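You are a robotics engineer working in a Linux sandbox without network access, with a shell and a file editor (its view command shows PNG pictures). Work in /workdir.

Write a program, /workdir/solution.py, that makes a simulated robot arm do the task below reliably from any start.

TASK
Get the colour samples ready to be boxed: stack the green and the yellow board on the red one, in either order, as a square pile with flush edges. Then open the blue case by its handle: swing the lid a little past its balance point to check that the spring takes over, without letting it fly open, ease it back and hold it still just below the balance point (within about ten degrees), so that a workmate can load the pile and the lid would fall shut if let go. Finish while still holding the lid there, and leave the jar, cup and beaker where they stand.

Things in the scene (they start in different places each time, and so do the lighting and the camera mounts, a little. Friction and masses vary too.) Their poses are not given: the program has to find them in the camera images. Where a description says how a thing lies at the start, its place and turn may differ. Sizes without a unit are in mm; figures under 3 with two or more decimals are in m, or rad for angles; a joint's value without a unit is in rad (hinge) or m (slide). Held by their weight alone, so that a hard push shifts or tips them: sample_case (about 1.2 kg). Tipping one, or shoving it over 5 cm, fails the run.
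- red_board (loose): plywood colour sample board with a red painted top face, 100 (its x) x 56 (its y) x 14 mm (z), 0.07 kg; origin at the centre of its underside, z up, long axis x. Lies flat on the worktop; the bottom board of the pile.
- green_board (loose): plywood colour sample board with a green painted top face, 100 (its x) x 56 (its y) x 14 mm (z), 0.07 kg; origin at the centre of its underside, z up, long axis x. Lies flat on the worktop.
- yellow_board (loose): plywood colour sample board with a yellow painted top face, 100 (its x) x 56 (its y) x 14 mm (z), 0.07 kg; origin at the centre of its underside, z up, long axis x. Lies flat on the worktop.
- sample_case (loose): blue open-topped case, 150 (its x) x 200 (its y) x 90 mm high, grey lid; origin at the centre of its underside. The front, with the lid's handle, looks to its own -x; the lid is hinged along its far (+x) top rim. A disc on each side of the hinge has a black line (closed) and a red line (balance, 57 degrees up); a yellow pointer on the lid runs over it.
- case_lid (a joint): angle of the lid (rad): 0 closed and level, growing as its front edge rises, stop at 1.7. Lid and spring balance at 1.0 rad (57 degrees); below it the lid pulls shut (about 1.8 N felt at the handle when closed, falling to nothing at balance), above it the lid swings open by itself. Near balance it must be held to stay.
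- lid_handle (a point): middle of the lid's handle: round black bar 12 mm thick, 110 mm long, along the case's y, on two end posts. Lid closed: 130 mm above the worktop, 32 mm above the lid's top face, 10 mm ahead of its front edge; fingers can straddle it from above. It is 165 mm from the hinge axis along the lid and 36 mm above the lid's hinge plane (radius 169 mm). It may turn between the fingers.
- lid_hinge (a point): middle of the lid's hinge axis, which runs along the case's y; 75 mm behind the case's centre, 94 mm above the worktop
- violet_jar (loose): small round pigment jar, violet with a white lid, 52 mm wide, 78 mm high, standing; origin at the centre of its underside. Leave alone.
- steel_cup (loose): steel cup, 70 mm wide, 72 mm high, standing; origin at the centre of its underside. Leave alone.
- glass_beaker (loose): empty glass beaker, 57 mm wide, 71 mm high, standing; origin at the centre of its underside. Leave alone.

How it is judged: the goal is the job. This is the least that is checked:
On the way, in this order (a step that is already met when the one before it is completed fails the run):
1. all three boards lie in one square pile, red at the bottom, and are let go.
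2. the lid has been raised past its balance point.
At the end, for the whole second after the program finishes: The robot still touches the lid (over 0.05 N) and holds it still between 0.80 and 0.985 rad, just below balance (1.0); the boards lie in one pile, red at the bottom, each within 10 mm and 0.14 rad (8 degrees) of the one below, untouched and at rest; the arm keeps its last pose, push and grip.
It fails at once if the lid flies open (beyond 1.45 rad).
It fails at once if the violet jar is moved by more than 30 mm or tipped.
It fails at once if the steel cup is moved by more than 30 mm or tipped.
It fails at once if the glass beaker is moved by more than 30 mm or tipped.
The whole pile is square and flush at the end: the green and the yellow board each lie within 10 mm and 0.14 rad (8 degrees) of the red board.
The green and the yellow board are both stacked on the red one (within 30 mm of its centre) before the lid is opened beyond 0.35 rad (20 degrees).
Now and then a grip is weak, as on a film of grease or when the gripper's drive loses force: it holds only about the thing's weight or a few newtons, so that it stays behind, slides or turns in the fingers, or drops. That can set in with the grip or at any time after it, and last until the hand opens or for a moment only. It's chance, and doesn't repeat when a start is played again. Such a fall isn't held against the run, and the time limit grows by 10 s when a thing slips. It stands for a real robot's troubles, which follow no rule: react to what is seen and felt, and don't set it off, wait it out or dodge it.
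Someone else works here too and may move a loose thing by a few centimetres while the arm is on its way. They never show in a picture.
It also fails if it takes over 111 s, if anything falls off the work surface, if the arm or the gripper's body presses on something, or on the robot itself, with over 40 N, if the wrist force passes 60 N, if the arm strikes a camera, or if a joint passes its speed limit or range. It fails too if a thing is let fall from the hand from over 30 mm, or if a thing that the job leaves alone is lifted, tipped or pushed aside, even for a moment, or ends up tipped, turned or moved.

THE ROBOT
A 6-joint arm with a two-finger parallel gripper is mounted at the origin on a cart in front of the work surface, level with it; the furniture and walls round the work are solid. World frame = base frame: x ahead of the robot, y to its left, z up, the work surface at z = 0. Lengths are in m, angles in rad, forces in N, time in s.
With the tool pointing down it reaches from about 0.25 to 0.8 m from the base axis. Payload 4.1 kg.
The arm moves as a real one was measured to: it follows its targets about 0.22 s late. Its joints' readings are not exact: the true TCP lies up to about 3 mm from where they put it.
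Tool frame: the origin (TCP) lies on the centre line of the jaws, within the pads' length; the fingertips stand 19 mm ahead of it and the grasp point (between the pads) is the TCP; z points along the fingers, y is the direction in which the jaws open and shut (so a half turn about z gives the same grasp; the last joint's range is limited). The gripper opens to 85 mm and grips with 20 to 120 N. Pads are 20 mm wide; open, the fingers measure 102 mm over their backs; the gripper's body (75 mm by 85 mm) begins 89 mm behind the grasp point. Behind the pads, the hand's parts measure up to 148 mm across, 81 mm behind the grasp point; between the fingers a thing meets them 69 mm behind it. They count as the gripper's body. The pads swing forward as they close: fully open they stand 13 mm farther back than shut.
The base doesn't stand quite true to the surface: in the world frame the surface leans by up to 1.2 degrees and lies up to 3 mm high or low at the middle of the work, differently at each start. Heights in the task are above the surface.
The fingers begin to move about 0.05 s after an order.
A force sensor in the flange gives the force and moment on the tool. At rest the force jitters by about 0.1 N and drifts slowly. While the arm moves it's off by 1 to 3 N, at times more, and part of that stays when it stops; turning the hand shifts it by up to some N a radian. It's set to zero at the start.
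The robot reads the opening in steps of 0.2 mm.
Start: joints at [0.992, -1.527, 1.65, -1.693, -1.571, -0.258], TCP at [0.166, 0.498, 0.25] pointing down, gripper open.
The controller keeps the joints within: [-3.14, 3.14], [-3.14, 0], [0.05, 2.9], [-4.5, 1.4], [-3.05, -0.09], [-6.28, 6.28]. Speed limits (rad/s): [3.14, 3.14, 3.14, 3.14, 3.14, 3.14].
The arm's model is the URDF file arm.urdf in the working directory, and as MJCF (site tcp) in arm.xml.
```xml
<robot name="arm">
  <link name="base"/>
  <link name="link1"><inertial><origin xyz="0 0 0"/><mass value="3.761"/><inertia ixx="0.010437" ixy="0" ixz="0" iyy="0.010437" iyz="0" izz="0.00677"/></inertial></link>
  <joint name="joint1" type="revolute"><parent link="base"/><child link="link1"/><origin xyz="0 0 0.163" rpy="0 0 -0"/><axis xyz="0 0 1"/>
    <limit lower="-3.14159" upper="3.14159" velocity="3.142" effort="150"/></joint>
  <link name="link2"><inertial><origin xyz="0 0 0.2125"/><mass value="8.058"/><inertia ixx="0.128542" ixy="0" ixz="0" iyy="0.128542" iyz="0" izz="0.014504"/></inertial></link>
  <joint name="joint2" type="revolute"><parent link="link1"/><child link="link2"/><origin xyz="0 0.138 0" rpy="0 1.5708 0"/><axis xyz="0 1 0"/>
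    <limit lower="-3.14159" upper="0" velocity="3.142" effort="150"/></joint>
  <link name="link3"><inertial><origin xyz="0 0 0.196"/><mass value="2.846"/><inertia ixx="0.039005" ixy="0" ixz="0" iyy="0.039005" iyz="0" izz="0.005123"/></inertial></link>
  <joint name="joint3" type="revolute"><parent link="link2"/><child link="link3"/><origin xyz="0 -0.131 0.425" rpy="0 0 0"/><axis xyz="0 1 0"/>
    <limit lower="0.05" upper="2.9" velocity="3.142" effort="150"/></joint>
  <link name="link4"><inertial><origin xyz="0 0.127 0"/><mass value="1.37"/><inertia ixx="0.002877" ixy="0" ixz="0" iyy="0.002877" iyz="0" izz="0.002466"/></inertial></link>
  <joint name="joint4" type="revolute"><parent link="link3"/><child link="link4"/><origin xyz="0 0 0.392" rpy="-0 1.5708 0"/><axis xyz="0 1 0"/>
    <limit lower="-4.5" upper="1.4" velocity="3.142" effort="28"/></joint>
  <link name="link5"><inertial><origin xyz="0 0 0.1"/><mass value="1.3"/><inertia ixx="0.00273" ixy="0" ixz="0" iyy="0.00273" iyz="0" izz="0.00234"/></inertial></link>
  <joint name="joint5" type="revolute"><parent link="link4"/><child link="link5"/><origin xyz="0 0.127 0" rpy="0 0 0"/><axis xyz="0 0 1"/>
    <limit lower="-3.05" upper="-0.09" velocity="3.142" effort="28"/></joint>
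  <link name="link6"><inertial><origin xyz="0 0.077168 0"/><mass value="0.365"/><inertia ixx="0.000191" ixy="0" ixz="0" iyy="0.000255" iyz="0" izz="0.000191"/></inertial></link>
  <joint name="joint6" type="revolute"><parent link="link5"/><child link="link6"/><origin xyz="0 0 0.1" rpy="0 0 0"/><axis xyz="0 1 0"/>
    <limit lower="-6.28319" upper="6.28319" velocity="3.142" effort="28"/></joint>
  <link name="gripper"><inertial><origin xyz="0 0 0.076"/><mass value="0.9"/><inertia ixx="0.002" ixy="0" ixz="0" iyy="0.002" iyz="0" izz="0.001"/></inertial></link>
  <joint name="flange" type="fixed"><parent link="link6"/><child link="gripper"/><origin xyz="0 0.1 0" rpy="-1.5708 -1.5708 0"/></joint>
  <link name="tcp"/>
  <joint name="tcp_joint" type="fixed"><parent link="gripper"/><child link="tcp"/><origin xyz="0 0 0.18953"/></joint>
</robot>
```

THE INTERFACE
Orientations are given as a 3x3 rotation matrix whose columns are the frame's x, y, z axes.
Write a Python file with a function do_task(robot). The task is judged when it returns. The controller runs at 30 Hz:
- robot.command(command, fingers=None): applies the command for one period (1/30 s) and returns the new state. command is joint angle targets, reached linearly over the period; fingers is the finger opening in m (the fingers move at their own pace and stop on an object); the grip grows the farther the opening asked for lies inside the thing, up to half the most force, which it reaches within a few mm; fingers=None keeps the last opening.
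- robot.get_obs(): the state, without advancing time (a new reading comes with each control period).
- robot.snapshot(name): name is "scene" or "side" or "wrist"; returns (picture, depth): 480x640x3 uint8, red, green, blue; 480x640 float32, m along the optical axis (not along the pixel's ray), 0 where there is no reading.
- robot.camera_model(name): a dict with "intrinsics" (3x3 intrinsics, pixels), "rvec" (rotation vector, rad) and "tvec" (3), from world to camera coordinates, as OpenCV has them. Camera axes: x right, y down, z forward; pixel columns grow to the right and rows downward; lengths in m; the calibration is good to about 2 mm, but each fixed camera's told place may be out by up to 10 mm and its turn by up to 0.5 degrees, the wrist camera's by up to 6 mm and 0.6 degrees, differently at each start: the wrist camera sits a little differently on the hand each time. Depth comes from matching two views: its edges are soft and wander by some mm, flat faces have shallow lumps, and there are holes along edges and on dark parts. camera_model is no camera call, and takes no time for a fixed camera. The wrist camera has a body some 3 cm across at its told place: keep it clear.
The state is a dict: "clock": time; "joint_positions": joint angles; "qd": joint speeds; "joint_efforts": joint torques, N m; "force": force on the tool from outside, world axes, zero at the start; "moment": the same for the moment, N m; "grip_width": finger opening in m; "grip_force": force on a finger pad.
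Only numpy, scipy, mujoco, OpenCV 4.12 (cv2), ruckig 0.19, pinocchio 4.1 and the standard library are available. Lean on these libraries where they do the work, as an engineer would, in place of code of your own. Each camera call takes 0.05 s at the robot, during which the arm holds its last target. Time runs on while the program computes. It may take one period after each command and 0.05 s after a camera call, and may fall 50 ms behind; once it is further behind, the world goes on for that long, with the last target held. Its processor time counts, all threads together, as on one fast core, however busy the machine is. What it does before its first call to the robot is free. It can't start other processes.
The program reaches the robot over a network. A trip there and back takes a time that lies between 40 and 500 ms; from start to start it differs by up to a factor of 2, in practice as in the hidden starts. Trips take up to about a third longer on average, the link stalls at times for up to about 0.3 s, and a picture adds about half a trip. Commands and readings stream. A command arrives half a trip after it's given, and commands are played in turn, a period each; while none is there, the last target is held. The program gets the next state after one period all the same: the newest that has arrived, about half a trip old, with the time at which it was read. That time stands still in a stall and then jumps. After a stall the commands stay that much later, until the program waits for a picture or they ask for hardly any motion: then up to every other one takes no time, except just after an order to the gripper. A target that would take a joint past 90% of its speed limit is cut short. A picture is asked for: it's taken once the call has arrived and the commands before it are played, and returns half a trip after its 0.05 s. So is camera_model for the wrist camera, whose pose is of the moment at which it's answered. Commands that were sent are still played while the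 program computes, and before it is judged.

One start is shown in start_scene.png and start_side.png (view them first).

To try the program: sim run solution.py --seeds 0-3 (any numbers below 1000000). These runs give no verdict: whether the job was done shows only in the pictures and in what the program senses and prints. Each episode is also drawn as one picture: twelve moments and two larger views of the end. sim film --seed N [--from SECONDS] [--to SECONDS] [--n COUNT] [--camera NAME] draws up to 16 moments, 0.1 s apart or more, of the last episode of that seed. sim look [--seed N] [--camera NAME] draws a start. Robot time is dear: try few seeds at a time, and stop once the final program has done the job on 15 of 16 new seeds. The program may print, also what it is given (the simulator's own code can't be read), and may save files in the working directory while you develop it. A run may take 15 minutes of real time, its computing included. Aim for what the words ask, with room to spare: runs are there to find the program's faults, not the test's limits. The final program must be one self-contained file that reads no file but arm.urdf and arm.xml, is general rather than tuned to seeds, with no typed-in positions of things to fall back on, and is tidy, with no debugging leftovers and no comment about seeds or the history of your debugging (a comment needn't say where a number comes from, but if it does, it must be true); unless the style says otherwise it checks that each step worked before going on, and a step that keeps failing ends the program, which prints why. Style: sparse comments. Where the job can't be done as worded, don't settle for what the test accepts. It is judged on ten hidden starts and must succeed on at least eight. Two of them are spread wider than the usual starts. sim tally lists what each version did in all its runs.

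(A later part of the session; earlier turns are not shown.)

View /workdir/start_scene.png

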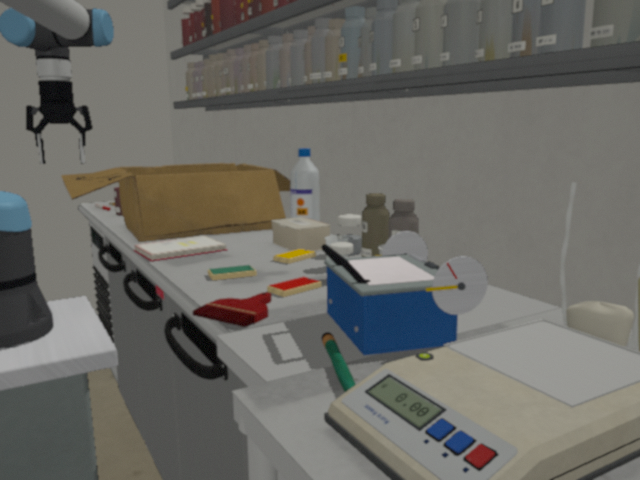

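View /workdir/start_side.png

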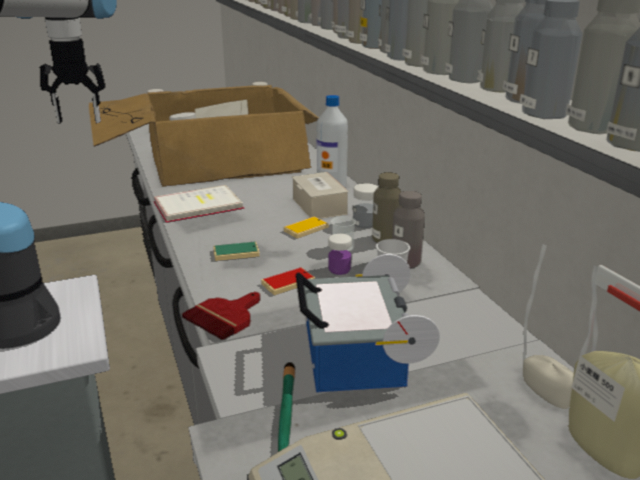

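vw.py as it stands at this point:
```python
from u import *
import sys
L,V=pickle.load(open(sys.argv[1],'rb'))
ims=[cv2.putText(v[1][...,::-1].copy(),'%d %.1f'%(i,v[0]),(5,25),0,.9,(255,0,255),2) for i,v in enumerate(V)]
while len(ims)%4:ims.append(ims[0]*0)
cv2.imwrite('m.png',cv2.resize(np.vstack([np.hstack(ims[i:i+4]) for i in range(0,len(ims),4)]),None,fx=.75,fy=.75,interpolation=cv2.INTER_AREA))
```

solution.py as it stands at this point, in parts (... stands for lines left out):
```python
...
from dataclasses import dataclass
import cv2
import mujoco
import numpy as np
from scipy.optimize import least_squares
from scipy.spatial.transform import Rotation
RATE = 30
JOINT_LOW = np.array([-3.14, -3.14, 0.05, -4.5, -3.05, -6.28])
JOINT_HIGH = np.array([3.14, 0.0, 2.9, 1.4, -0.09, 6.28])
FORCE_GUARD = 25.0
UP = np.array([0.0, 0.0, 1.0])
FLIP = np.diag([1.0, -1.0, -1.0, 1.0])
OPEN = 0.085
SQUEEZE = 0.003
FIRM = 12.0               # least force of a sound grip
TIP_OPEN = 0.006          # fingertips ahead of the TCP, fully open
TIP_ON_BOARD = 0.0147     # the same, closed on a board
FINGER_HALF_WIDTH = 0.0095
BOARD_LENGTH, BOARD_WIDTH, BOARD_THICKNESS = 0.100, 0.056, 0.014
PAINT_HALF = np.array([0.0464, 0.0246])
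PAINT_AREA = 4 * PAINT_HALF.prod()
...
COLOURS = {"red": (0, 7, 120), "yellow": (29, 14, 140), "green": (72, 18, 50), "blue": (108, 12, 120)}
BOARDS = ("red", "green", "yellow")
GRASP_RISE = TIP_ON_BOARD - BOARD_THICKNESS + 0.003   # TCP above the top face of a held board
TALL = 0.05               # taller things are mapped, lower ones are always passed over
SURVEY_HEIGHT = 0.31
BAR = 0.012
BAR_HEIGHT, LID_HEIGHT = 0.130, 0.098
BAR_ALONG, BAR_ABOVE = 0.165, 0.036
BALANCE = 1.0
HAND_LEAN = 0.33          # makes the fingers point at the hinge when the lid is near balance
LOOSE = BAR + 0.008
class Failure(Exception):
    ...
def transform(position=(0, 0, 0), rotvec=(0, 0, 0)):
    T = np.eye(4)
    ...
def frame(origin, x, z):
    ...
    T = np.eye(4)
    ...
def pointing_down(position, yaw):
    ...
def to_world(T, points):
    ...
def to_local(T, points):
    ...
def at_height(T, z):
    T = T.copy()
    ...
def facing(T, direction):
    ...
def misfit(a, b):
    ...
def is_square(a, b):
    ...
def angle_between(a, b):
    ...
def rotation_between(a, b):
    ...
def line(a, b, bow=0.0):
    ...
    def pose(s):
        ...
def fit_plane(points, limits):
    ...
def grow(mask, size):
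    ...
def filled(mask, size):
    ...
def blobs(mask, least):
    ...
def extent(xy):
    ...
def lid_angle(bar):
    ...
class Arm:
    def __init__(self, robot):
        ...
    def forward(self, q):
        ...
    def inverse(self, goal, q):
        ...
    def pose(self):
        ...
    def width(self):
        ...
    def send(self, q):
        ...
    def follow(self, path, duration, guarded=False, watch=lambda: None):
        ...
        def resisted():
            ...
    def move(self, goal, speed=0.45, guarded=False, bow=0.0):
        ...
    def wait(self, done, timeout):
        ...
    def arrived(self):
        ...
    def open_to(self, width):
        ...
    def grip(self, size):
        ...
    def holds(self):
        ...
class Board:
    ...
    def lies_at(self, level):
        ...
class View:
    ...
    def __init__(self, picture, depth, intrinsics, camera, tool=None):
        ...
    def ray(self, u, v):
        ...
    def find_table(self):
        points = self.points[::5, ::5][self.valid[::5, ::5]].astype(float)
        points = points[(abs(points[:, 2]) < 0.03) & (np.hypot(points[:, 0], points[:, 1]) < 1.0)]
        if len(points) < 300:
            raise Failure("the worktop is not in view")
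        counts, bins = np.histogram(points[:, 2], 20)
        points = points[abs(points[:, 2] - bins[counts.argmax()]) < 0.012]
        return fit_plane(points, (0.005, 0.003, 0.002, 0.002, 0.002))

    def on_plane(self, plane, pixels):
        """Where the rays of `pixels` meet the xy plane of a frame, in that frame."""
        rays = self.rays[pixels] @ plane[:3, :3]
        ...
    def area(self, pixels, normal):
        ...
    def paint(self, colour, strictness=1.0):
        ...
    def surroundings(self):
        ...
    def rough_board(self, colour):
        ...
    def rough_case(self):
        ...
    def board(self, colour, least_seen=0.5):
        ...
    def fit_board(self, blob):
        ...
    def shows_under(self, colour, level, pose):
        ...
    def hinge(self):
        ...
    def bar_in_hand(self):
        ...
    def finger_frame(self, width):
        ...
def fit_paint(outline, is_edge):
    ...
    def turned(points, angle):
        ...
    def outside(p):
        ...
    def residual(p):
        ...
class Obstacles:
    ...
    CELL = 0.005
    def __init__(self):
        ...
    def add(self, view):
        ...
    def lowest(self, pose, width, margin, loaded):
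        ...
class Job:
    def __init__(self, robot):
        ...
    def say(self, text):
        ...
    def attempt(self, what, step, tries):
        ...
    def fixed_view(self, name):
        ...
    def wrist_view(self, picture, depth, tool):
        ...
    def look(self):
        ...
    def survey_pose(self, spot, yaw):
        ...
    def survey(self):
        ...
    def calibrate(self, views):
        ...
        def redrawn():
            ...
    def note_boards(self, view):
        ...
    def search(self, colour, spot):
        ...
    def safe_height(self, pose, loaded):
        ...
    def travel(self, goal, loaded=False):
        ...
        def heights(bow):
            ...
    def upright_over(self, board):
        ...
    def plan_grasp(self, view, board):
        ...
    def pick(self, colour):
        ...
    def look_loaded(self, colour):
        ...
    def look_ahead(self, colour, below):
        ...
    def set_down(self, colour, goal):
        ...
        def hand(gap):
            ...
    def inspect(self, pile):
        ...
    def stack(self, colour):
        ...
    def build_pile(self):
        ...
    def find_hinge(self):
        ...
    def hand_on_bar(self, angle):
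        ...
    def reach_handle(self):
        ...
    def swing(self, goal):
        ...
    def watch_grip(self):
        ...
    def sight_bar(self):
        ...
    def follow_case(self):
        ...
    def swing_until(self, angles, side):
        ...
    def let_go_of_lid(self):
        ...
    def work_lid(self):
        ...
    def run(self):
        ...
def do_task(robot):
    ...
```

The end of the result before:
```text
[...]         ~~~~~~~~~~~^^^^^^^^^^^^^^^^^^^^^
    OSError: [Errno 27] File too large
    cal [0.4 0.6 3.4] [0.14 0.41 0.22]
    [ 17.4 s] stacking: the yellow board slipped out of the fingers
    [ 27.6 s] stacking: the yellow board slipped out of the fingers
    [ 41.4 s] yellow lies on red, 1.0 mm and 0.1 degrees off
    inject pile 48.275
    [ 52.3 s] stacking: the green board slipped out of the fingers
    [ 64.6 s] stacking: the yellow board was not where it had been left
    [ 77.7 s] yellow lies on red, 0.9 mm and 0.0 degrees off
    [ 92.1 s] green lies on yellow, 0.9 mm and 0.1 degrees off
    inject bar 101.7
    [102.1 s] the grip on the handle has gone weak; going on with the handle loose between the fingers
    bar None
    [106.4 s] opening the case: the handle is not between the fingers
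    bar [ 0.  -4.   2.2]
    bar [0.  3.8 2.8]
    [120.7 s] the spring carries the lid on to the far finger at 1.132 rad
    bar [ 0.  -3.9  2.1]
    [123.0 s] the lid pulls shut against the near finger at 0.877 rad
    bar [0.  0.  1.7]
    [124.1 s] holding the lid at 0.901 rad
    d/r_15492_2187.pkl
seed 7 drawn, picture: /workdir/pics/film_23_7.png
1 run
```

```bash
cd /workdir; python vw.py d/r_15312_2169.pkl; wc -l solution.py; awk 'length>120' solution.py; sed -n '/^class Job/,$p' solution.py; sim film --seed 7 --from 11 --to 28 --n 16 --camera wrist
```

View /workdir/m.png

```text
891 solution.py
class Job:
    def __init__(self, robot):
        self.robot = robot
        self.arm = Arm(robot)
        self.obstacles = Obstacles()
        self.boards = {}          # as last seen
        self.homes = {}           # where each last lay on the worktop
        self.order = BOARDS
        self.pile = ["red"]
        self.pile_top = None
        self.in_hand = None       # the held board in the tool frame
        self.hinge = None
        self.swung = 0.0
        self.table = np.eye(4)
        self.front_edge = np.inf  # of the worktop, as far as seen
        model = robot.camera_model("wrist")
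        self.intrinsics = np.array(model["intrinsics"])
        self.mount = np.linalg.inv(transform(model["tvec"], model["rvec"]) @ self.arm.pose)

    def say(self, text):
        print(f"[{self.arm.state['clock']:5.1f} s] {text}")

    def attempt(self, what, step, tries):
        for _ in range(tries):
            try:
                return step()
            except Failure as failure:
                self.say(f"{what}: {failure}")
        raise Failure(f"{what} failed {tries} times")

    # Looking

    def fixed_view(self, name):
        model = self.robot.camera_model(name)
        camera = np.linalg.inv(transform(model["tvec"], model["rvec"]))
        return View(*self.robot.snapshot(name), np.array(model["intrinsics"]), camera)

    def wrist_view(self, picture, depth, tool):
        return View(picture, depth, self.intrinsics, tool @ self.mount, tool)

    def look(self):
        self.arm.wait(self.arm.arrived, 2.5)
        picture, depth = self.robot.snapshot("wrist")
        self.arm.state = self.robot.get_obs()
        return self.wrist_view(picture, depth, self.arm.forward(self.arm.state["joint_positions"]))

    def survey_pose(self, spot, yaw):
        """A high pose that shows `spot` in the part of the wrist picture that the fingers leave free."""
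        pose = pointing_down((spot[0], spot[1], SURVEY_HEIGHT), yaw) @ transform((-0.02, 0, 0))
        pose[0, 3] = min(pose[0, 3], 0.62)   # clear of the shelves
        return pose

    def survey(self):
        spots = {}
        for name in ("side", "scene"):
            view = self.fixed_view(name)
            found = {colour: view.rough_board(colour) for colour in BOARDS}
            spots = {colour: spot for colour, spot in found.items() if spot is not None} | spots
            if len(spots) == len(BOARDS):
                break
        if not spots:
            raise Failure("no board is in sight")
        centre = (np.min(list(spots.values()), axis=0) + np.max(list(spots.values()), axis=0)) / 2
        views = []
        for yaw in (np.pi / 2, np.pi):
            self.arm.move(self.survey_pose(centre, yaw))
            views.append(self.look())
        for view in self.calibrate(views):
            self.obstacles.add(view)
            self.note_boards(view)
            self.table = view.table
            ahead = view.points[view.worktop][:, 0]
            self.front_edge = min(self.front_edge, np.percentile(ahead[ahead > 0.25], 1))
        for colour in BOARDS:
            if colour not in self.boards:
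                self.search(colour, spots.get(colour, centre))
        self.homes = {colour: board.pose for colour, board in self.boards.items()}
        self.order = sorted(BOARDS, key=lambda colour: misfit(self.homes["red"], self.homes[colour])[0])

    def calibrate(self, views):
        """Correct the wrist camera's mount from two pictures taken a quarter turn apart."""
        def redrawn():
            return [self.wrist_view(view.picture, view.depth, view.tool) for view in views]

        # Its tilt is what makes the worktop lean differently in the two.
        effects = [np.cross(view.tool[:3, :2].T, view.table[:3, 2]).T for view in views]
        tilt = np.linalg.lstsq(effects[0] - effects[1], views[1].table[:3, 2] - views[0].table[:3, 2], rcond=None)[0]
        self.mount = transform(rotvec=np.r_[tilt, 0]) @ self.mount
        *shift, roll = np.mean([view.finger_frame(self.arm.width) for view in redrawn()], axis=0)
        if np.linalg.norm(shift) > 0.018 or max(*abs(tilt), abs(roll)) > 0.03:
            raise Failure("the wrist camera's calibration is implausible")
        self.mount = np.linalg.inv(transform(shift, roll * UP)) @ self.mount
        return redrawn()

    def note_boards(self, view):
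        found = {colour: board for colour in BOARDS if (board := view.board(colour)) and board.height < 0.07}
        self.boards.update(found)
        return found

    def search(self, colour, spot):
        for yaw in (np.pi, np.pi / 2, 1.4 * np.pi):
            self.travel(self.survey_pose(spot, yaw))
            if colour in self.note_boards(self.look()):
                return
        raise Failure(f"the {colour} board cannot be found")

    # Stacking

    def safe_height(self, pose, loaded):
        floor = self.table[2, 3] - self.table[:2, 2] @ (pose[:2, 3] - self.table[:2, 3]) + TALL
        width, below = (BOARD_WIDTH, 0.018) if loaded else (OPEN, 0.008)
        return max(floor + below, self.obstacles.lowest(pose, width, 0.015, loaded))

    def travel(self, goal, loaded=False):
        """Go to `goal`, or as far above it as is safe. A load goes round tall things if it can, in case it drops."""
        start = self.arm.pose
        shares = np.linspace(0, 1, 20)

        def heights(bow):
            path = line(start, goal, bow)
            return np.array([self.safe_height(path(s), loaded) for s in shares])

        needed, bow = heights(0), 0
        level = needed[[0, -1]].max() + 0.005
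        if loaded and needed.max() > level:
            for detour in (0.03, -0.03, 0.06, -0.06, 0.09, -0.09, 0.12):
                if line(start, goal, detour)(0.5)[0, 3] > self.front_edge + 0.08 and heights(detour).max() < level:
                    needed, bow = heights(detour), detour
                    break
        goal = at_height(goal, max(goal[2, 3], needed[-1]))
        first, last = max(start[2, 3], needed[0]), goal[2, 3]
        if np.any(first + shares * (last - first) < needed - 0.002):
            first, last = max(first, needed.max()), max(last, needed.max())
        speed = 0.3 if loaded else 0.45
        self.arm.move(at_height(start, first), speed)
        self.arm.move(at_height(goal, last), speed, bow=bow)
        self.arm.move(goal, speed)

    def upright_over(self, board):
        """The hand square to the worktop at a board's grasp, its camera on the robot's side."""
        pose = facing(board.pose, -board.pose[:3, 3])
        return frame(pose[:3, 3], pose[:3, 0], self.table[:3, 2]) @ transform(GRASP_RISE * UP) @ FLIP

    def plan_grasp(self, view, board):
        """A grasp, as near the board's middle as there is room for the fingers, and its opening."""
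        points = view.points[view.surroundings()][::2]
        points = points[np.linalg.norm(points - board.pose[:3, 3], axis=1) < 0.1]
        middle = facing(board.pose, view.tool[:3, 0]) @ transform(GRASP_RISE * UP) @ FLIP
        for shift in (0, 0.012, -0.012, 0.024, -0.024, 0.036, -0.036):
            for rise in (0, 0.003):
                grasp = middle @ transform((shift, 0, -rise))
                x, y, z = to_local(grasp, points).T
                in_way = abs(y[(abs(x) < 0.013) & (z < TIP_ON_BOARD - 0.001) & (abs(y) > BOARD_WIDTH / 2 + 0.004)])
                for width in (0.076, 0.068, 0.063):
                    if (np.sum(in_way < width / 2 + 0.01) < 8
                            and self.obstacles.lowest(grasp, width, 0.002, False) < grasp[2, 3]):
                        return grasp, width
        raise Failure("there is no room for the fingers")

    def pick(self, colour):
        arm = self.arm
        arm.fingers = 0.076
        for _ in range(4):
            expected = self.boards[colour]
            self.travel(self.upright_over(expected) @ transform((0, 0, -0.035)))
            view = self.look()
            board = view.board(colour)
            if board is None:
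                self.search(colour, expected.pose[:3, 3])
                continue
            self.boards[colour] = board
            distance, turn = misfit(expected.pose, board.pose)
            if distance < 0.008 and turn < 0.1:
                break
        else:
            raise Failure(f"the {colour} board is never where it was just seen")
        if board.lies_at(0):
            self.homes[colour] = board.pose
            self.obstacles.add(view)
        grasp, width = self.plan_grasp(view, board)
        arm.fingers = width
        above = grasp @ transform((0, 0, -0.03))
        arm.move(above)
        arm.wait(lambda: abs(arm.width - width) < 0.002, 2.0)
        arm.move(grasp, 0.08, guarded=True)
        if not arm.grip(BOARD_WIDTH):
            arm.open_to(width)
            arm.move(above)
            raise Failure(f"no firm grip on the {colour} board")
        self.in_hand = np.linalg.inv(grasp) @ facing(board.pose, grasp[:3, 0])

    def look_loaded(self, colour):
        """Look, and note how the board now sits in the hand; if it is gone, find it again."""
        arm = self.arm
        view = self.look()
        if not arm.holds():
            self.in_hand = None
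            spot = arm.pose[:3, 3]
            arm.move(at_height(arm.pose, spot[2] + 0.04))
            arm.fingers = OPEN
            self.search(colour, (spot + self.boards[colour].pose[:3, 3]) / 2)
            raise Failure(f"the {colour} board slipped out of the fingers")
        held = view.board(colour, 0.3)
        if held is None:
            raise Failure(f"the {colour} board cannot be made out in the hand")
        self.in_hand = np.linalg.inv(view.tool) @ facing(held.pose, view.tool[:3, 0])
        return view

    def look_ahead(self, colour, below):
        """Carry the held board to just short of the board `below`, where it leaves that one's end in view."""
        close, wide = (-0.035, 0, -0.035), (-0.09, 0, -0.1)
        offset = close
        for _ in range(4):
            expected = self.boards[below]
            self.travel(self.upright_over(expected) @ transform(offset), loaded=True)
            base = self.look_loaded(colour).board(below, 0.2)
            if base is None and offset == wide:
                break
            if base is not None:
                self.boards[below] = base
                if offset == close and misfit(expected.pose, base.pose)[0] < 0.015:
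                    return base
            offset = wide if base is None else close
        return None

    def set_down(self, colour, goal):
        """Lay the held board level, with its top face at `goal`."""
        arm = self.arm
        goal = facing(frame(goal[:3, 3], goal[:3, 0], self.table[:3, 2]), arm.pose[:3, 0])

        def hand(gap):
            return goal @ transform(gap * UP) @ np.linalg.inv(self.in_hand)

        if self.obstacles.lowest(hand(0), 0.066, 0, False) > hand(0)[2, 3]:
            raise Failure("there is no room for the hand")
        self.travel(hand(0.014), loaded=True)
        # A last look from where the fingers cannot yet press on a board that has slid or dropped.
        arm.move(hand(0.014), 0.12)
        self.look_loaded(colour)
        arm.move(hand(0.0015), 0.06, guarded=True)
        arm.open_to(0.066)
        self.in_hand = None
        self.boards[colour].pose = goal
        arm.move(at_height(arm.pose, arm.pose[2, 3] + 0.035))

    def inspect(self, pile):
        """Look straight down on the pile; return its top board if that is level and hides the others."""
        top = pile[-1]
        for _ in range(2):
            self.travel(self.upright_over(self.boards[top]) @ transform((-0.055, 0, -0.1)))
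            view = self.look()
            board = self.note_boards(view).get(top)
            if board:
                covers = not any(view.shows_under(colour, level, board.pose) for level, colour in enumerate(pile[:-1]))
                return board if covers and board.lies_at(len(pile) - 1) else None
            self.search(top, self.boards[top].pose[:3, 3])
        return None

    def stack(self, colour):
        below = self.pile[-1]
        if self.in_hand is None:
            self.pick(colour)
        base = self.look_ahead(colour, below)
        if base is None or below != "red" and not (base.lies_at(1) and is_square(self.pile_top, base.pose)):
            self.set_down(colour, self.homes[colour])
            if below != "red":
                self.pile.pop()
            if base is None:
                self.search(below, self.boards[below].pose[:3, 3])
            raise Failure(f"the {below} board was not where it had been left")
        self.set_down(colour, base.pose @ transform(BOARD_THICKNESS * UP))
        board = self.inspect(self.pile + [colour])
        if board is None or not is_square(base.pose, board.pose):
            raise Failure(f"the {colour} board does not lie flush")
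        self.pile.append(colour)
        self.pile_top = board.pose
        distance, turn = misfit(base.pose, board.pose)
        self.say(f"{colour} lies on {below}, {1000 * distance:.1f} mm and {np.degrees(turn):.1f} degrees off")

    def build_pile(self):
        while len(self.pile) < len(self.order):
            self.stack(self.order[len(self.pile)])

    # The lid

    def find_hinge(self):
        for name, offset in (("side", (-0.03, -0.03, 0)), ("scene", (0, -0.07, 0))):
            spot = self.fixed_view(name).rough_case()
            if spot is None:
                continue
            self.arm.fingers = OPEN
            self.travel(at_height(self.arm.pose, max(self.arm.pose[2, 3], 0.22)))
            self.travel(self.survey_pose(spot + offset, np.pi / 2))
            hinge = self.look().hinge()
            if hinge is not None:
                return hinge
        raise Failure("the handle cannot be found")

    def hand_on_bar(self, angle):
        bar = self.hinge @ transform(rotvec=(0, angle, 0)) @ transform((-BAR_ALONG, 0, BAR_ABOVE))
        pose = self.hinge @ transform(rotvec=(0, -HAND_LEAN, 0)) @ pointing_down((0, 0, 0), np.pi / 2)
        pose[:3, 3] = bar[:3, 3]
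        # The bar rolls along the pad that lifts it; a hand that did not give way would drag the case.
        return pose @ transform((0, 0, BAR / 2 * (BALANCE / 2 - angle)))

    def reach_handle(self):
        arm = self.arm
        self.hinge, self.swung = self.find_hinge(), 0.0
        arm.fingers = 0.045
        for _ in range(3):
            expected = self.hand_on_bar(0)
            arm.move(expected @ transform((0, 0, -0.055)))
            self.hinge = self.look().hinge()
            if self.hinge is None:
                raise Failure("the handle is out of sight")
            grasp = self.hand_on_bar(0)
            if np.linalg.norm(grasp[:3, 3] - expected[:3, 3]) < 0.008:
                break
        arm.move(grasp @ transform((0, 0, -0.045)))
        arm.move(grasp, 0.09, guarded=True)

    def swing(self, goal):
        start = self.swung
        duration = 0.8 + 3.0 * abs(goal - start)
        self.arm.follow(lambda s: self.hand_on_bar(start + s * (goal - start)), duration, True, self.watch_grip)
        self.swung = goal

    def watch_grip(self):
        """A handle that has shifted in a failing grip would drag the case if it were clamped again."""
        if self.arm.fingers < BAR and self.arm.state["grip_force"] < FIRM:
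            self.say("the grip on the handle has gone weak; going on with the handle loose between the fingers")
            self.arm.fingers = LOOSE

    def sight_bar(self):
        """The handle in the hinge's frame, and how far it is off the jaws' centre towards the far finger."""
        view = self.look()
        bar = view.bar_in_hand()
        if bar is None:
            raise Failure("the handle is not between the fingers")
        return to_local(self.hinge, to_world(view.tool, bar)), bar[1]

    def follow_case(self):
        """Allow for the case having slid: the hinge is still at its height, a radius from the handle."""
        (x, _, z), _ = self.sight_bar()
        slide = x + np.sqrt(max(BAR_ALONG ** 2 + BAR_ABOVE ** 2 - z ** 2, 0))
        if abs(slide) > 0.005:
            self.say(f"the case has slid {1000 * slide:.0f} mm")
            self.hinge = self.hinge @ transform((slide, 0, 0))
            self.arm.move(self.hand_on_bar(self.swung), 0.05)

    def swing_until(self, angles, side):
        """With loose fingers, try each angle until the lid leans on the finger at `side` by itself."""
        for angle in angles:
            self.swing(angle)
            bar, offset = self.sight_bar()
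            if side * offset > (LOOSE - BAR) / 4:
                return lid_angle(bar)
        raise Failure("the spring does not take over" if side > 0 else "the lid does not pull shut")

    def let_go_of_lid(self):
        self.arm.grip(BAR)
        if self.arm.holds() and self.swung > 0:
            self.swing(0)
        self.arm.open_to(0.045)
        self.arm.move(self.arm.pose @ transform((0, 0, -0.06)))

    def work_lid(self):
        arm = self.arm
        self.reach_handle()
        try:
            if not arm.grip(BAR):
                raise Failure("no firm grip on the handle")
            self.swing(BALANCE - 0.25)
            arm.open_to(LOOSE)
            self.follow_case()
            angle = self.swing_until(BALANCE + np.array([0.11, 0.17, 0.23]), 1)
            self.say(f"the spring carries the lid on to the far finger at {angle:.3f} rad")
            angle = self.swing_until(BALANCE - np.array([0.10, 0.13]), -1)
            self.say(f"the lid pulls shut against the near finger at {angle:.3f} rad")
            if not arm.grip(BAR):
                arm.open_to(LOOSE)
                arm.grip(BAR)
            angle = lid_angle(self.sight_bar()[0])
            if not arm.holds() or not BALANCE - 0.16 < angle < BALANCE - 0.04:
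                raise Failure("the lid is not held just below balance")
        except Failure:
            self.let_go_of_lid()
            raise
        self.say(f"holding the lid at {angle:.3f} rad")

    def run(self):
        self.attempt("finding the boards", self.survey, 2)
        self.attempt("stacking", self.build_pile, 6)
        self.attempt("opening the case", self.work_lid, 3)


def do_task(robot):
    job = Job(robot)
    try:
        job.run()
    except Failure as failure:
        job.say(f"giving up: {failure}")
picture: /workdir/pics/part_0_7.png
```

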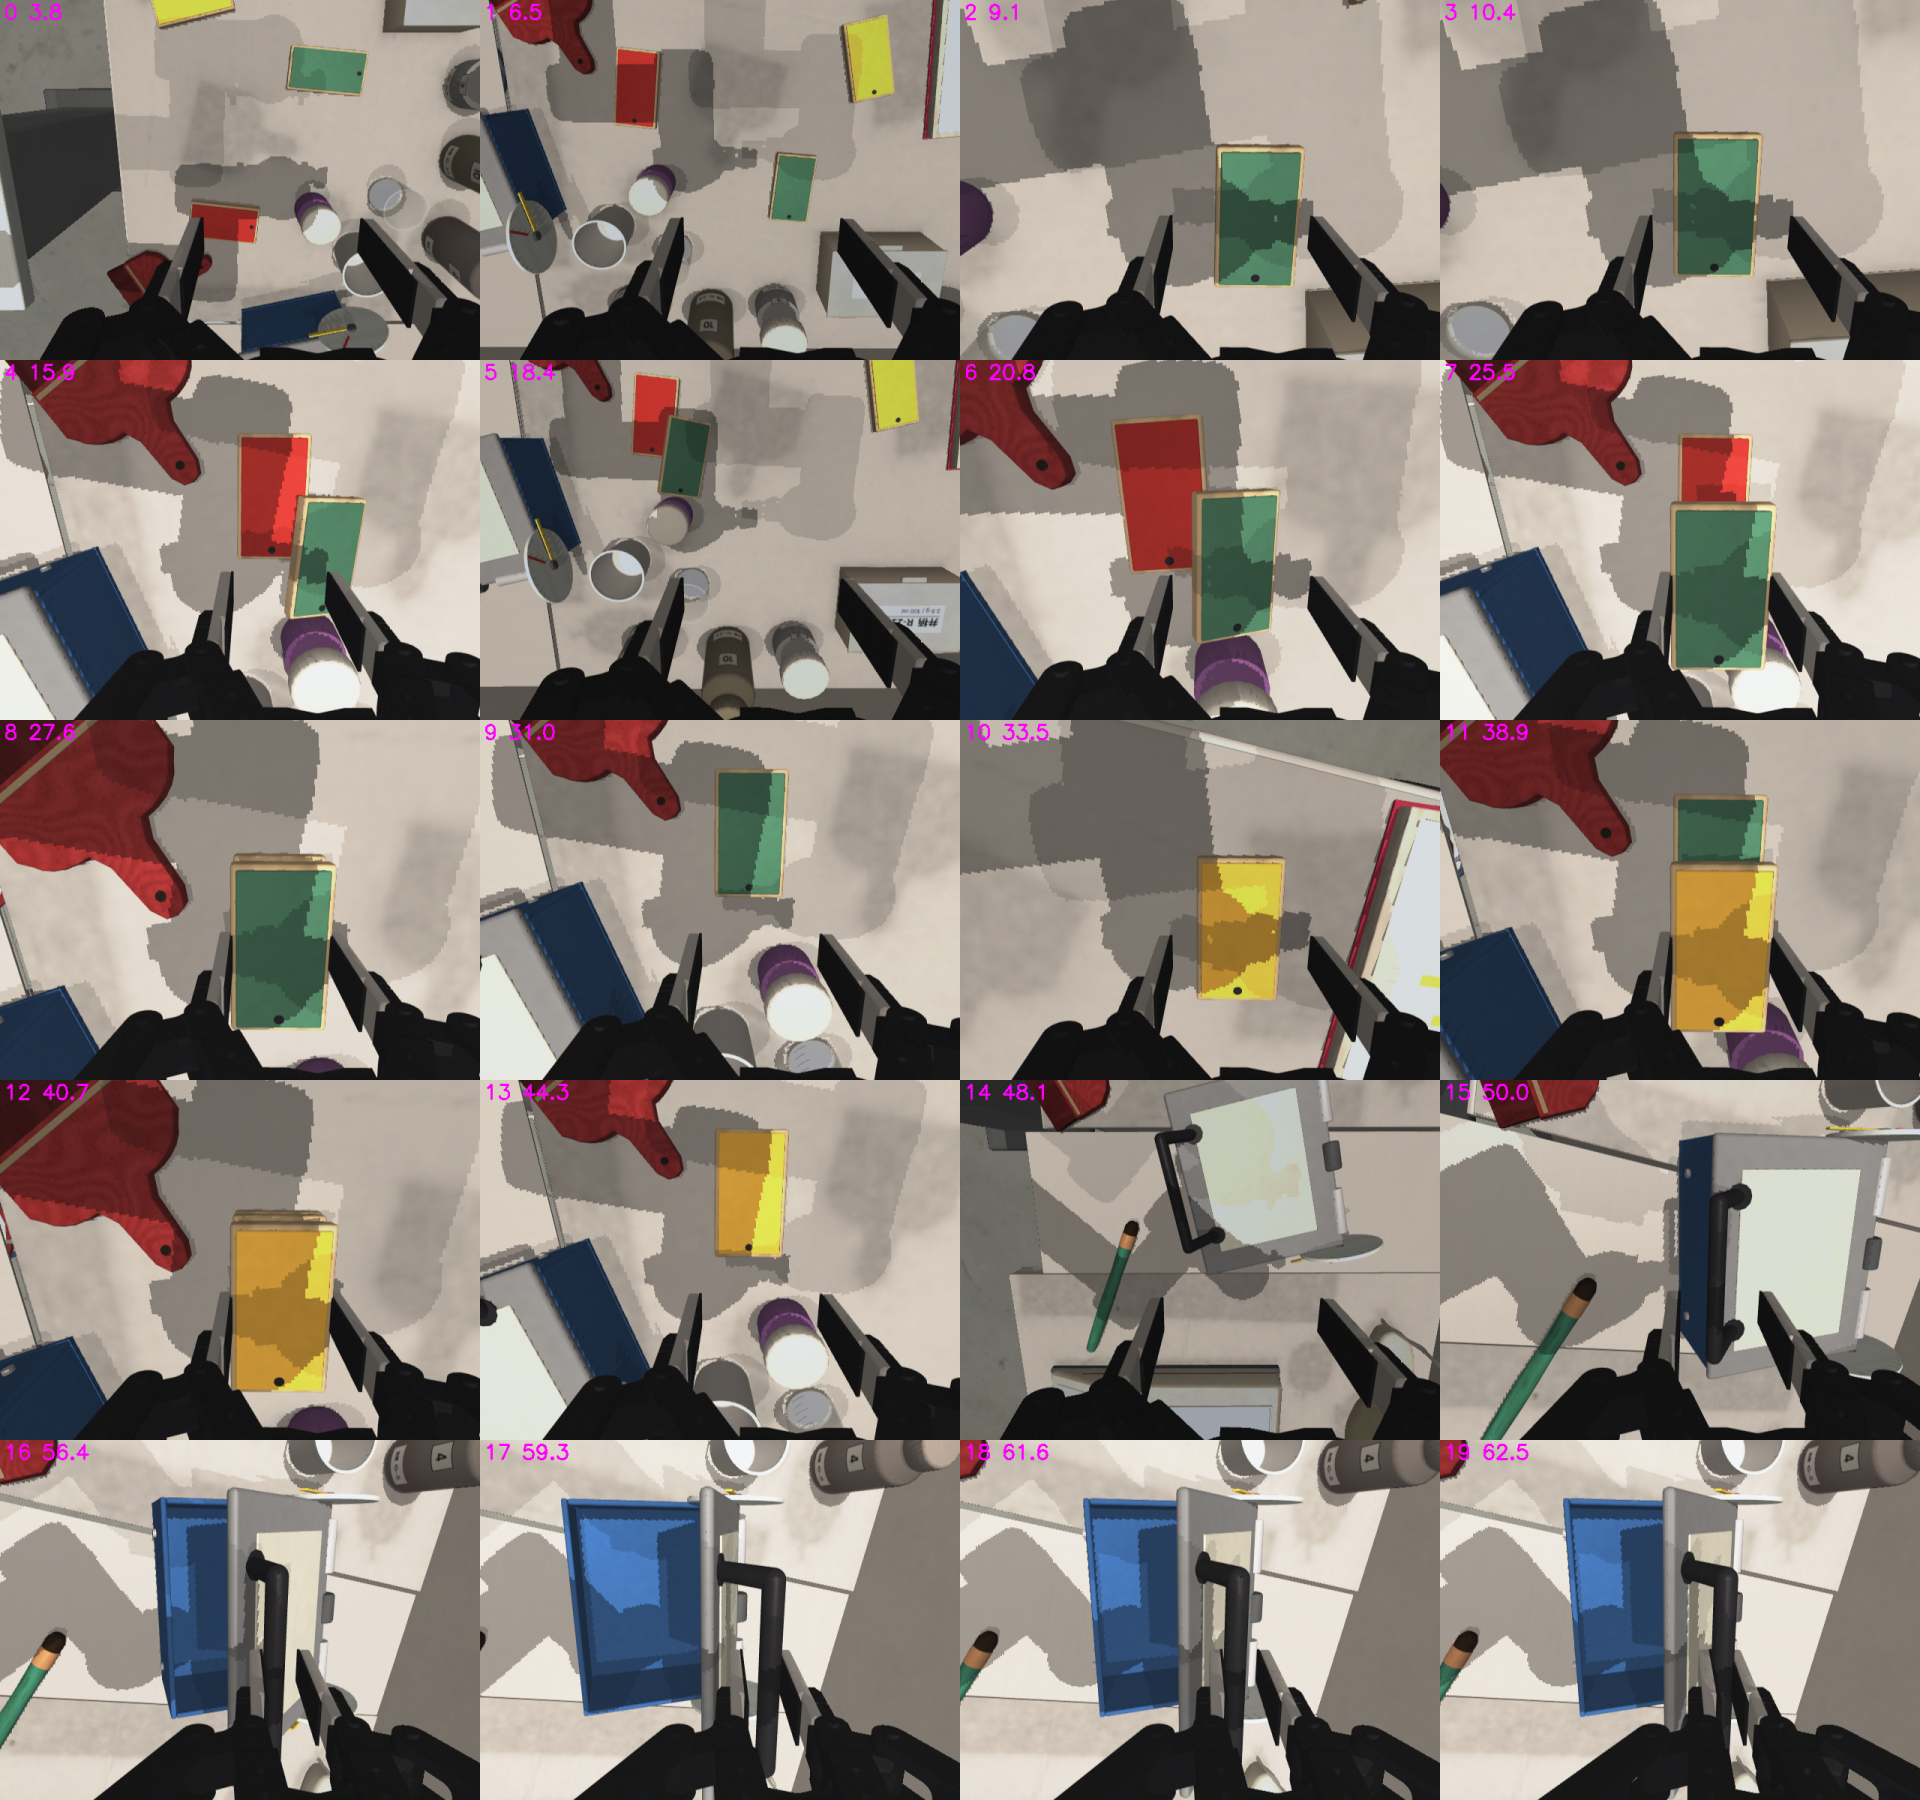

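```bash
cd /workdir; python - <<'E'
s=open('solution.py').read()
def rep(a,b,n=1):
    global s
    assert s.count(a)>=1,a
    s=s.replace(a,b)
def between(a,b,new):
    global s
    i=s.index(a);j=s.index(b,i);s=s[:i]+new+s[j:]
between("    def look_ahead","    def set_down",'''    def vantage(self, board):
        """A place beside `board` from which the held one does not hide it, away from tall things if possible."""
        over = self.upright_over(board)
        poses = [over @ transform((x, y, -0.035)) for x, y in ((-0.035, 0), (0, 0.085), (0, -0.085))]
        heights = np.array([self.safe_height(pose, True) for pose in poses])
        return poses[np.argmax(heights < heights.min() + 0.01)]

    def look_ahead(self, colour, below):
        """Carry the held board up to the board `below` and find that afresh, from higher up if need be."""
        close = True
        for _ in range(4):
            expected = self.boards[below]
            wide = self.upright_over(expected) @ transform((-0.09, 0, -0.1))
            self.travel(self.vantage(expected) if close else wide, loaded=True)
            base = self.look_loaded(colour).board(below, 0.2)
            if base is None and not close:
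                break
            if base is not None:
                self.boards[below] = base
                if not close or misfit(expected.pose, base.pose)[0] < 0.015:
                    return base
            close = base is not None
        return None

''')
rep('''        if len(points) < 300:
            raise Failure("the worktop is not in view")
        counts, bins = np.histogram(points[:, 2], 20)
        points = points[abs(points[:, 2] - bins[counts.argmax()]) < 0.012]
        return fit_plane(points, (0.005, 0.003, 0.002, 0.002, 0.002))
''','''        counts, bins = np.histogram(points[:, 2], 20)
        points = points[abs(points[:, 2] - bins[counts.argmax()]) < 0.012]
        plane = fit_plane(points, (0.005, 0.003, 0.002, 0.002, 0.002))
        if plane is None:
            raise Failure("the worktop is not in view")
        return plane
''')
open('solution.py','w').write(s)
E
rm -f d/r_142* d/r_15492*; cat solution.py tail.py > dev.py;  sim run dev.py --seeds 7,4 2>&1 | grep -v -E "^    (bar|hinge)"; python vw.py $(ls -t d/r_* | head -1)
```

View /workdir/m.png

```text
seed 7: ran (54.44 s, 0.63 s of it while the program computed)
  peaks (forces smoothed over 0.04 s; joint_speed as a share of its limit): {'wrist_N': 13.29, 'joint_speed': 0.5}
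  printed:
    cal [0.4 0.6 3.4] [0.14 0.41 0.22]
    [ 20.4 s] yellow lies on red, 0.9 mm and 0.1 degrees off
    [ 33.7 s] green lies on yellow, 0.8 mm and 0.0 degrees off
    [ 49.7 s] the spring carries the lid on to the far finger at 1.132 rad
    [ 52.0 s] the lid pulls shut against the near finger at 0.877 rad
    [ 53.0 s] holding the lid at 0.901 rad
    d/r_15610_2276.pkl
seed 4: ran (59.15 s, 0.76 s of it while the program computed)
  peaks (forces smoothed over 0.04 s; joint_speed as a share of its limit): {'wrist_N': 12.68, 'joint_speed': 0.52}
  printed:
    cal [-1.  -1.  -3.1] [-0.13  0.25  0.29]
    [ 22.1 s] yellow lies on red, 0.7 mm and 0.0 degrees off
    [ 36.7 s] green lies on yellow, 0.7 mm and 0.0 degrees off
    [ 53.7 s] the spring carries the lid on to the far finger at 1.132 rad
    [ 56.3 s] the lid pulls shut against the near finger at 0.875 rad
    [ 57.5 s] holding the lid at 0.900 rad
    d/r_15622_2275.pkl
seed 4 drawn, picture: /workdir/pics/film_25_4.png
seed 7 drawn, picture: /workdir/pics/film_25_7.png
2 run
```

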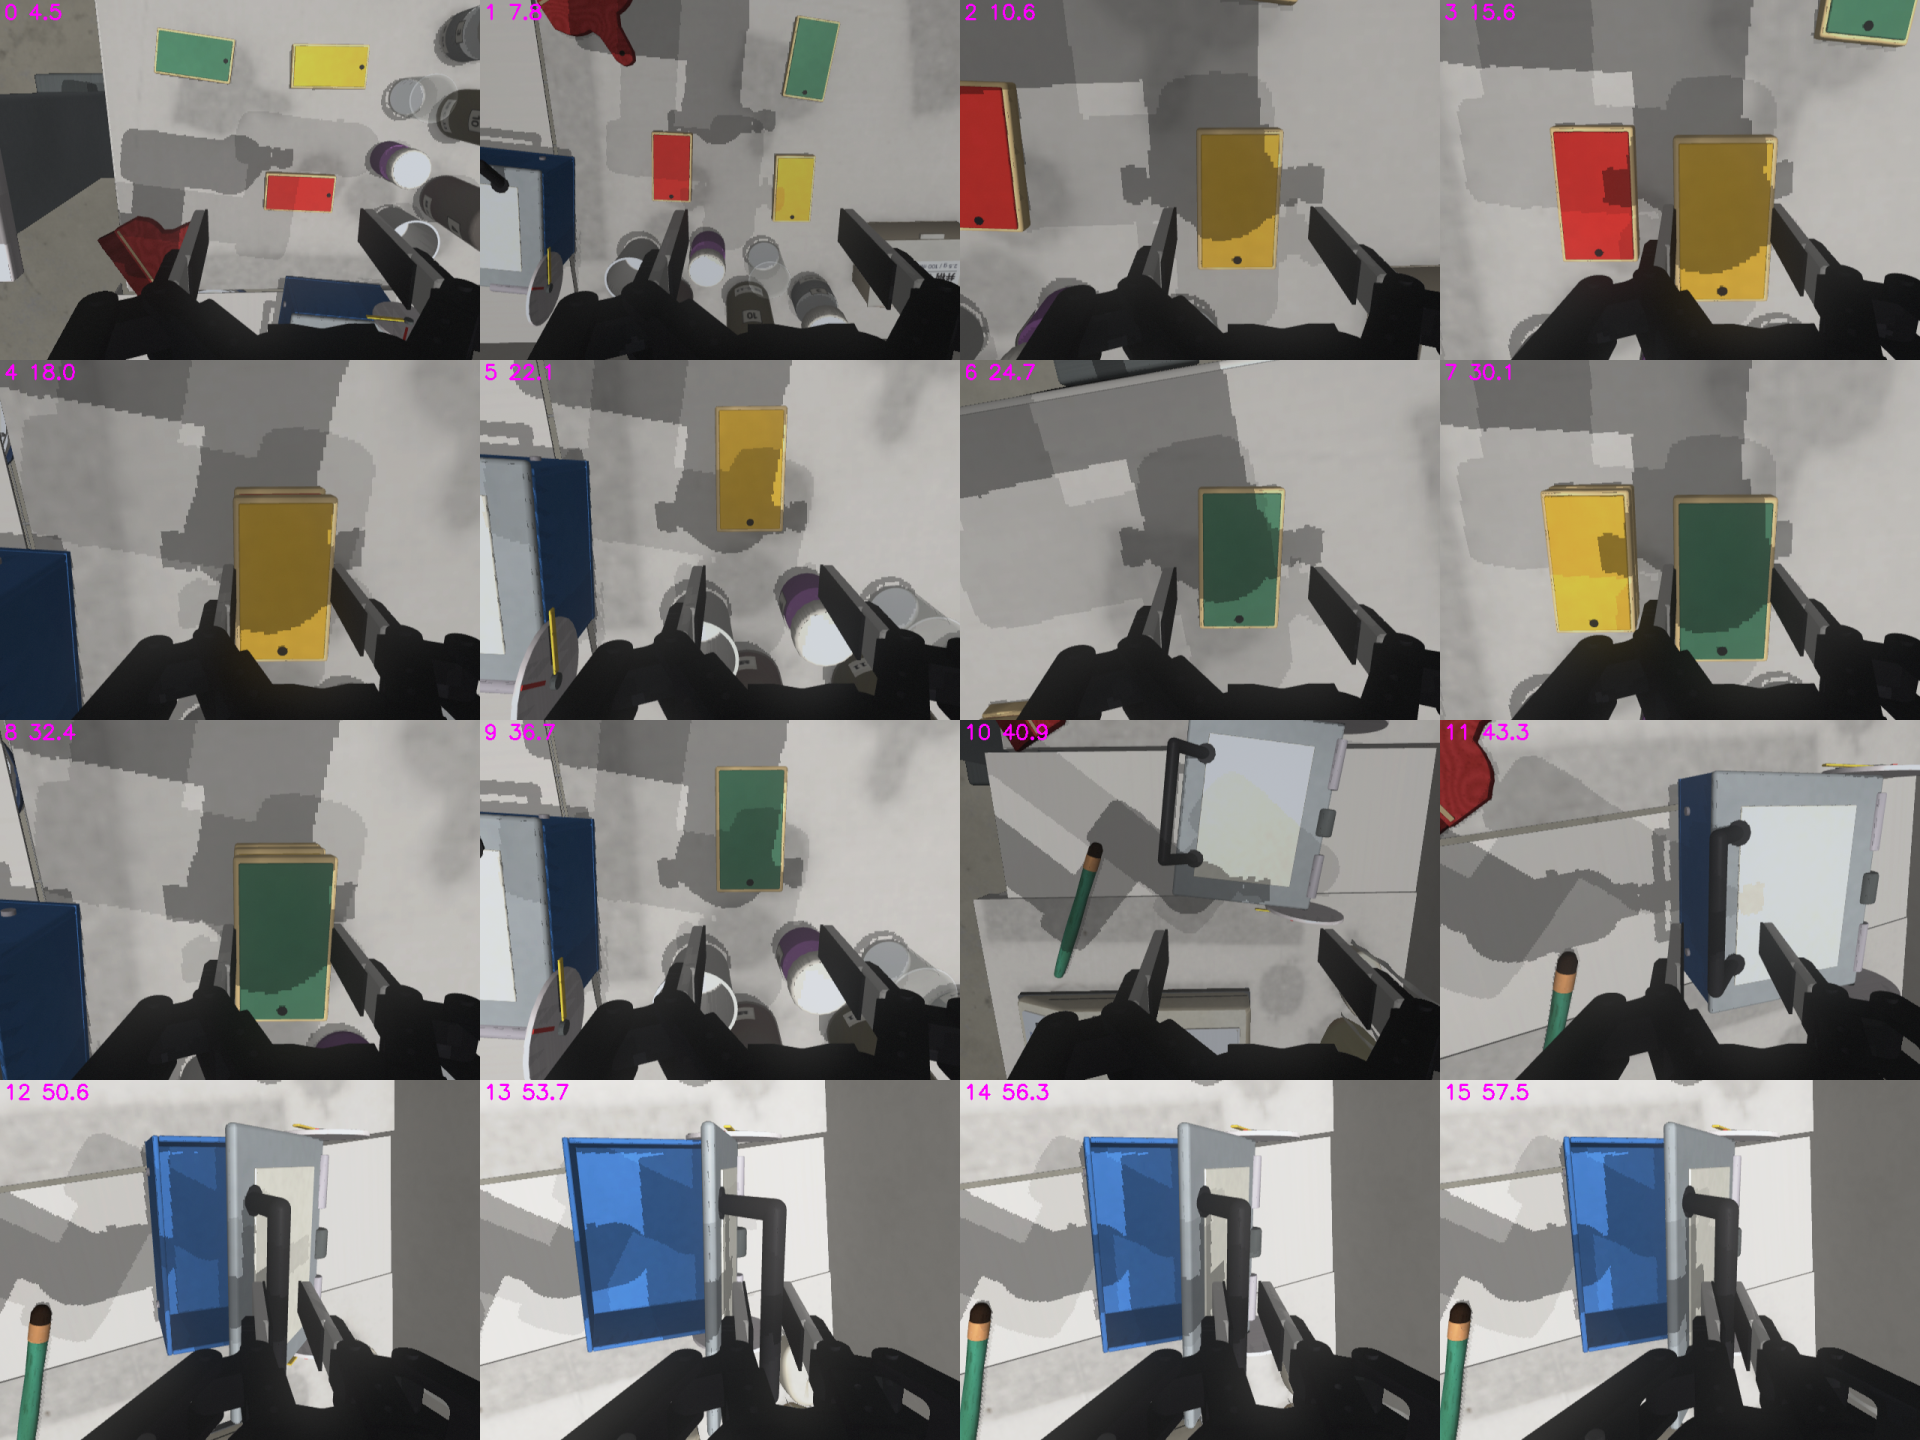

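```bash
cd /workdir; sed -i 's/(("side", (-0.03, -0.03, 0)), ("scene", (0, -0.07, 0)))/(("side", (-0.06, 0, 0)), ("scene", (-0.04, -0.03, 0)))/' solution.py; grep -n '"side", (' solution.py; sed -n '1,45p' solution.py; sim run solution.py --seeds 1001-1004
```

```text
784:        for name, offset in (("side", (-0.06, 0, 0)), ("scene", (-0.04, -0.03, 0))):
"""Stack the colour boards, then try the case's spring and hold its lid just below balance."""
from dataclasses import dataclass

import cv2
import mujoco
import numpy as np
from scipy.optimize import least_squares
from scipy.spatial.transform import Rotation

RATE = 30
JOINT_LOW = np.array([-3.14, -3.14, 0.05, -4.5, -3.05, -6.28])
JOINT_HIGH = np.array([3.14, 0.0, 2.9, 1.4, -0.09, 6.28])
FORCE_GUARD = 25.0
UP = np.array([0.0, 0.0, 1.0])
FLIP = np.diag([1.0, -1.0, -1.0, 1.0])

OPEN = 0.085
SQUEEZE = 0.003
FIRM = 12.0               # least force of a sound grip
TIP_OPEN = 0.006          # fingertips ahead of the TCP, fully open
TIP_ON_BOARD = 0.0147     # the same, closed on a board
FINGER_HALF_WIDTH = 0.0095

BOARD_LENGTH, BOARD_WIDTH, BOARD_THICKNESS = 0.100, 0.056, 0.014
PAINT_HALF = np.array([0.0464, 0.0246])
PAINT_AREA = 4 * PAINT_HALF.prod()
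# OpenCV hue, hue tolerance, least saturation
COLOURS = {"red": (0, 7, 120), "yellow": (29, 14, 140), "green": (72, 18, 50), "blue": (108, 12, 120)}
BOARDS = ("red", "green", "yellow")
GRASP_RISE = TIP_ON_BOARD - BOARD_THICKNESS + 0.003   # TCP above the top face of a held board
TALL = 0.05               # taller things are mapped, lower ones are always passed over
SURVEY_HEIGHT = 0.31

BAR = 0.012
BAR_HEIGHT, LID_HEIGHT = 0.130, 0.098
BAR_ALONG, BAR_ABOVE = 0.165, 0.036
BALANCE = 1.0
HAND_LEAN = 0.33          # makes the fingers point at the hinge when the lid is near balance
LOOSE = BAR + 0.008


class Failure(Exception):
    """A step did not work."""


seed 1001: ran (51.46 s, 0.63 s of it while the program computed)
  peaks (forces smoothed over 0.04 s; joint_speed as a share of its limit): {'wrist_N': 11.31, 'joint_speed': 0.5}; upsets: ['green_board was moved 31 mm at 12.6 s']
  printed:
    [ 19.5 s] yellow lies on red, 0.9 mm and 0.0 degrees off
    [ 31.2 s] green lies on yellow, 0.8 mm and 0.1 degrees off
    [ 46.7 s] the spring carries the lid on to the far finger at 1.133 rad
    [ 49.1 s] the lid pulls shut against the near finger at 0.877 rad
    [ 50.0 s] holding the lid at 0.901 rad
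seed 1002: ran (51.24 s, 0.76 s of it while the program computed)
  peaks (forces smoothed over 0.04 s; joint_speed as a share of its limit): {'wrist_N': 14.69, 'joint_speed': 0.5}
  printed:
    [ 18.7 s] green lies on red, 1.0 mm and 0.1 degrees off
    [ 31.2 s] yellow lies on green, 0.9 mm and 0.0 degrees off
    [ 46.5 s] the spring carries the lid on to the far finger at 1.132 rad
    [ 48.9 s] the lid pulls shut against the near finger at 0.877 rad
    [ 49.8 s] holding the lid at 0.901 rad
seed 1003: ran (54.27 s, 0.69 s of it while the program computed)
  peaks (forces smoothed over 0.04 s; joint_speed as a share of its limit): {'wrist_N': 13.76, 'joint_speed': 0.59}; upsets: ['green_board was moved 34 mm at 7.3 s']
  printed:
    [ 19.2 s] yellow lies on red, 0.8 mm and 0.1 degrees off
    [ 33.7 s] green lies on yellow, 0.9 mm and 0.1 degrees off
    [ 49.5 s] the spring carries the lid on to the far finger at 1.133 rad
    [ 51.7 s] the lid pulls shut against the near finger at 0.878 rad
    [ 52.9 s] holding the lid at 0.902 rad
seed 1004: ran (56.27 s, 0.55 s of it while the program computed)
  peaks (forces smoothed over 0.04 s; joint_speed as a share of its limit): {'wrist_N': 19.72, 'joint_speed': 0.49}; upsets: ['green_board was moved 32 mm at 8.2 s']
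  printed:
    [ 20.1 s] yellow lies on red, 0.9 mm and 0.1 degrees off
    [ 35.4 s] green lies on yellow, 1.0 mm and 0.0 degrees off
    [ 51.4 s] the spring carries the lid on to the far finger at 1.130 rad
    [ 53.8 s] the lid pulls shut against the near finger at 0.874 rad
    [ 54.8 s] holding the lid at 0.898 rad
seed 1001 drawn, picture: /workdir/pics/film_29_1001.png
seed 1002 drawn, picture: /workdir/pics/film_29_1002.png
seed 1003 drawn, picture: /workdir/pics/film_29_1003.png
seed 1004 drawn, picture: /workdir/pics/film_29_1004.png
4 run
```

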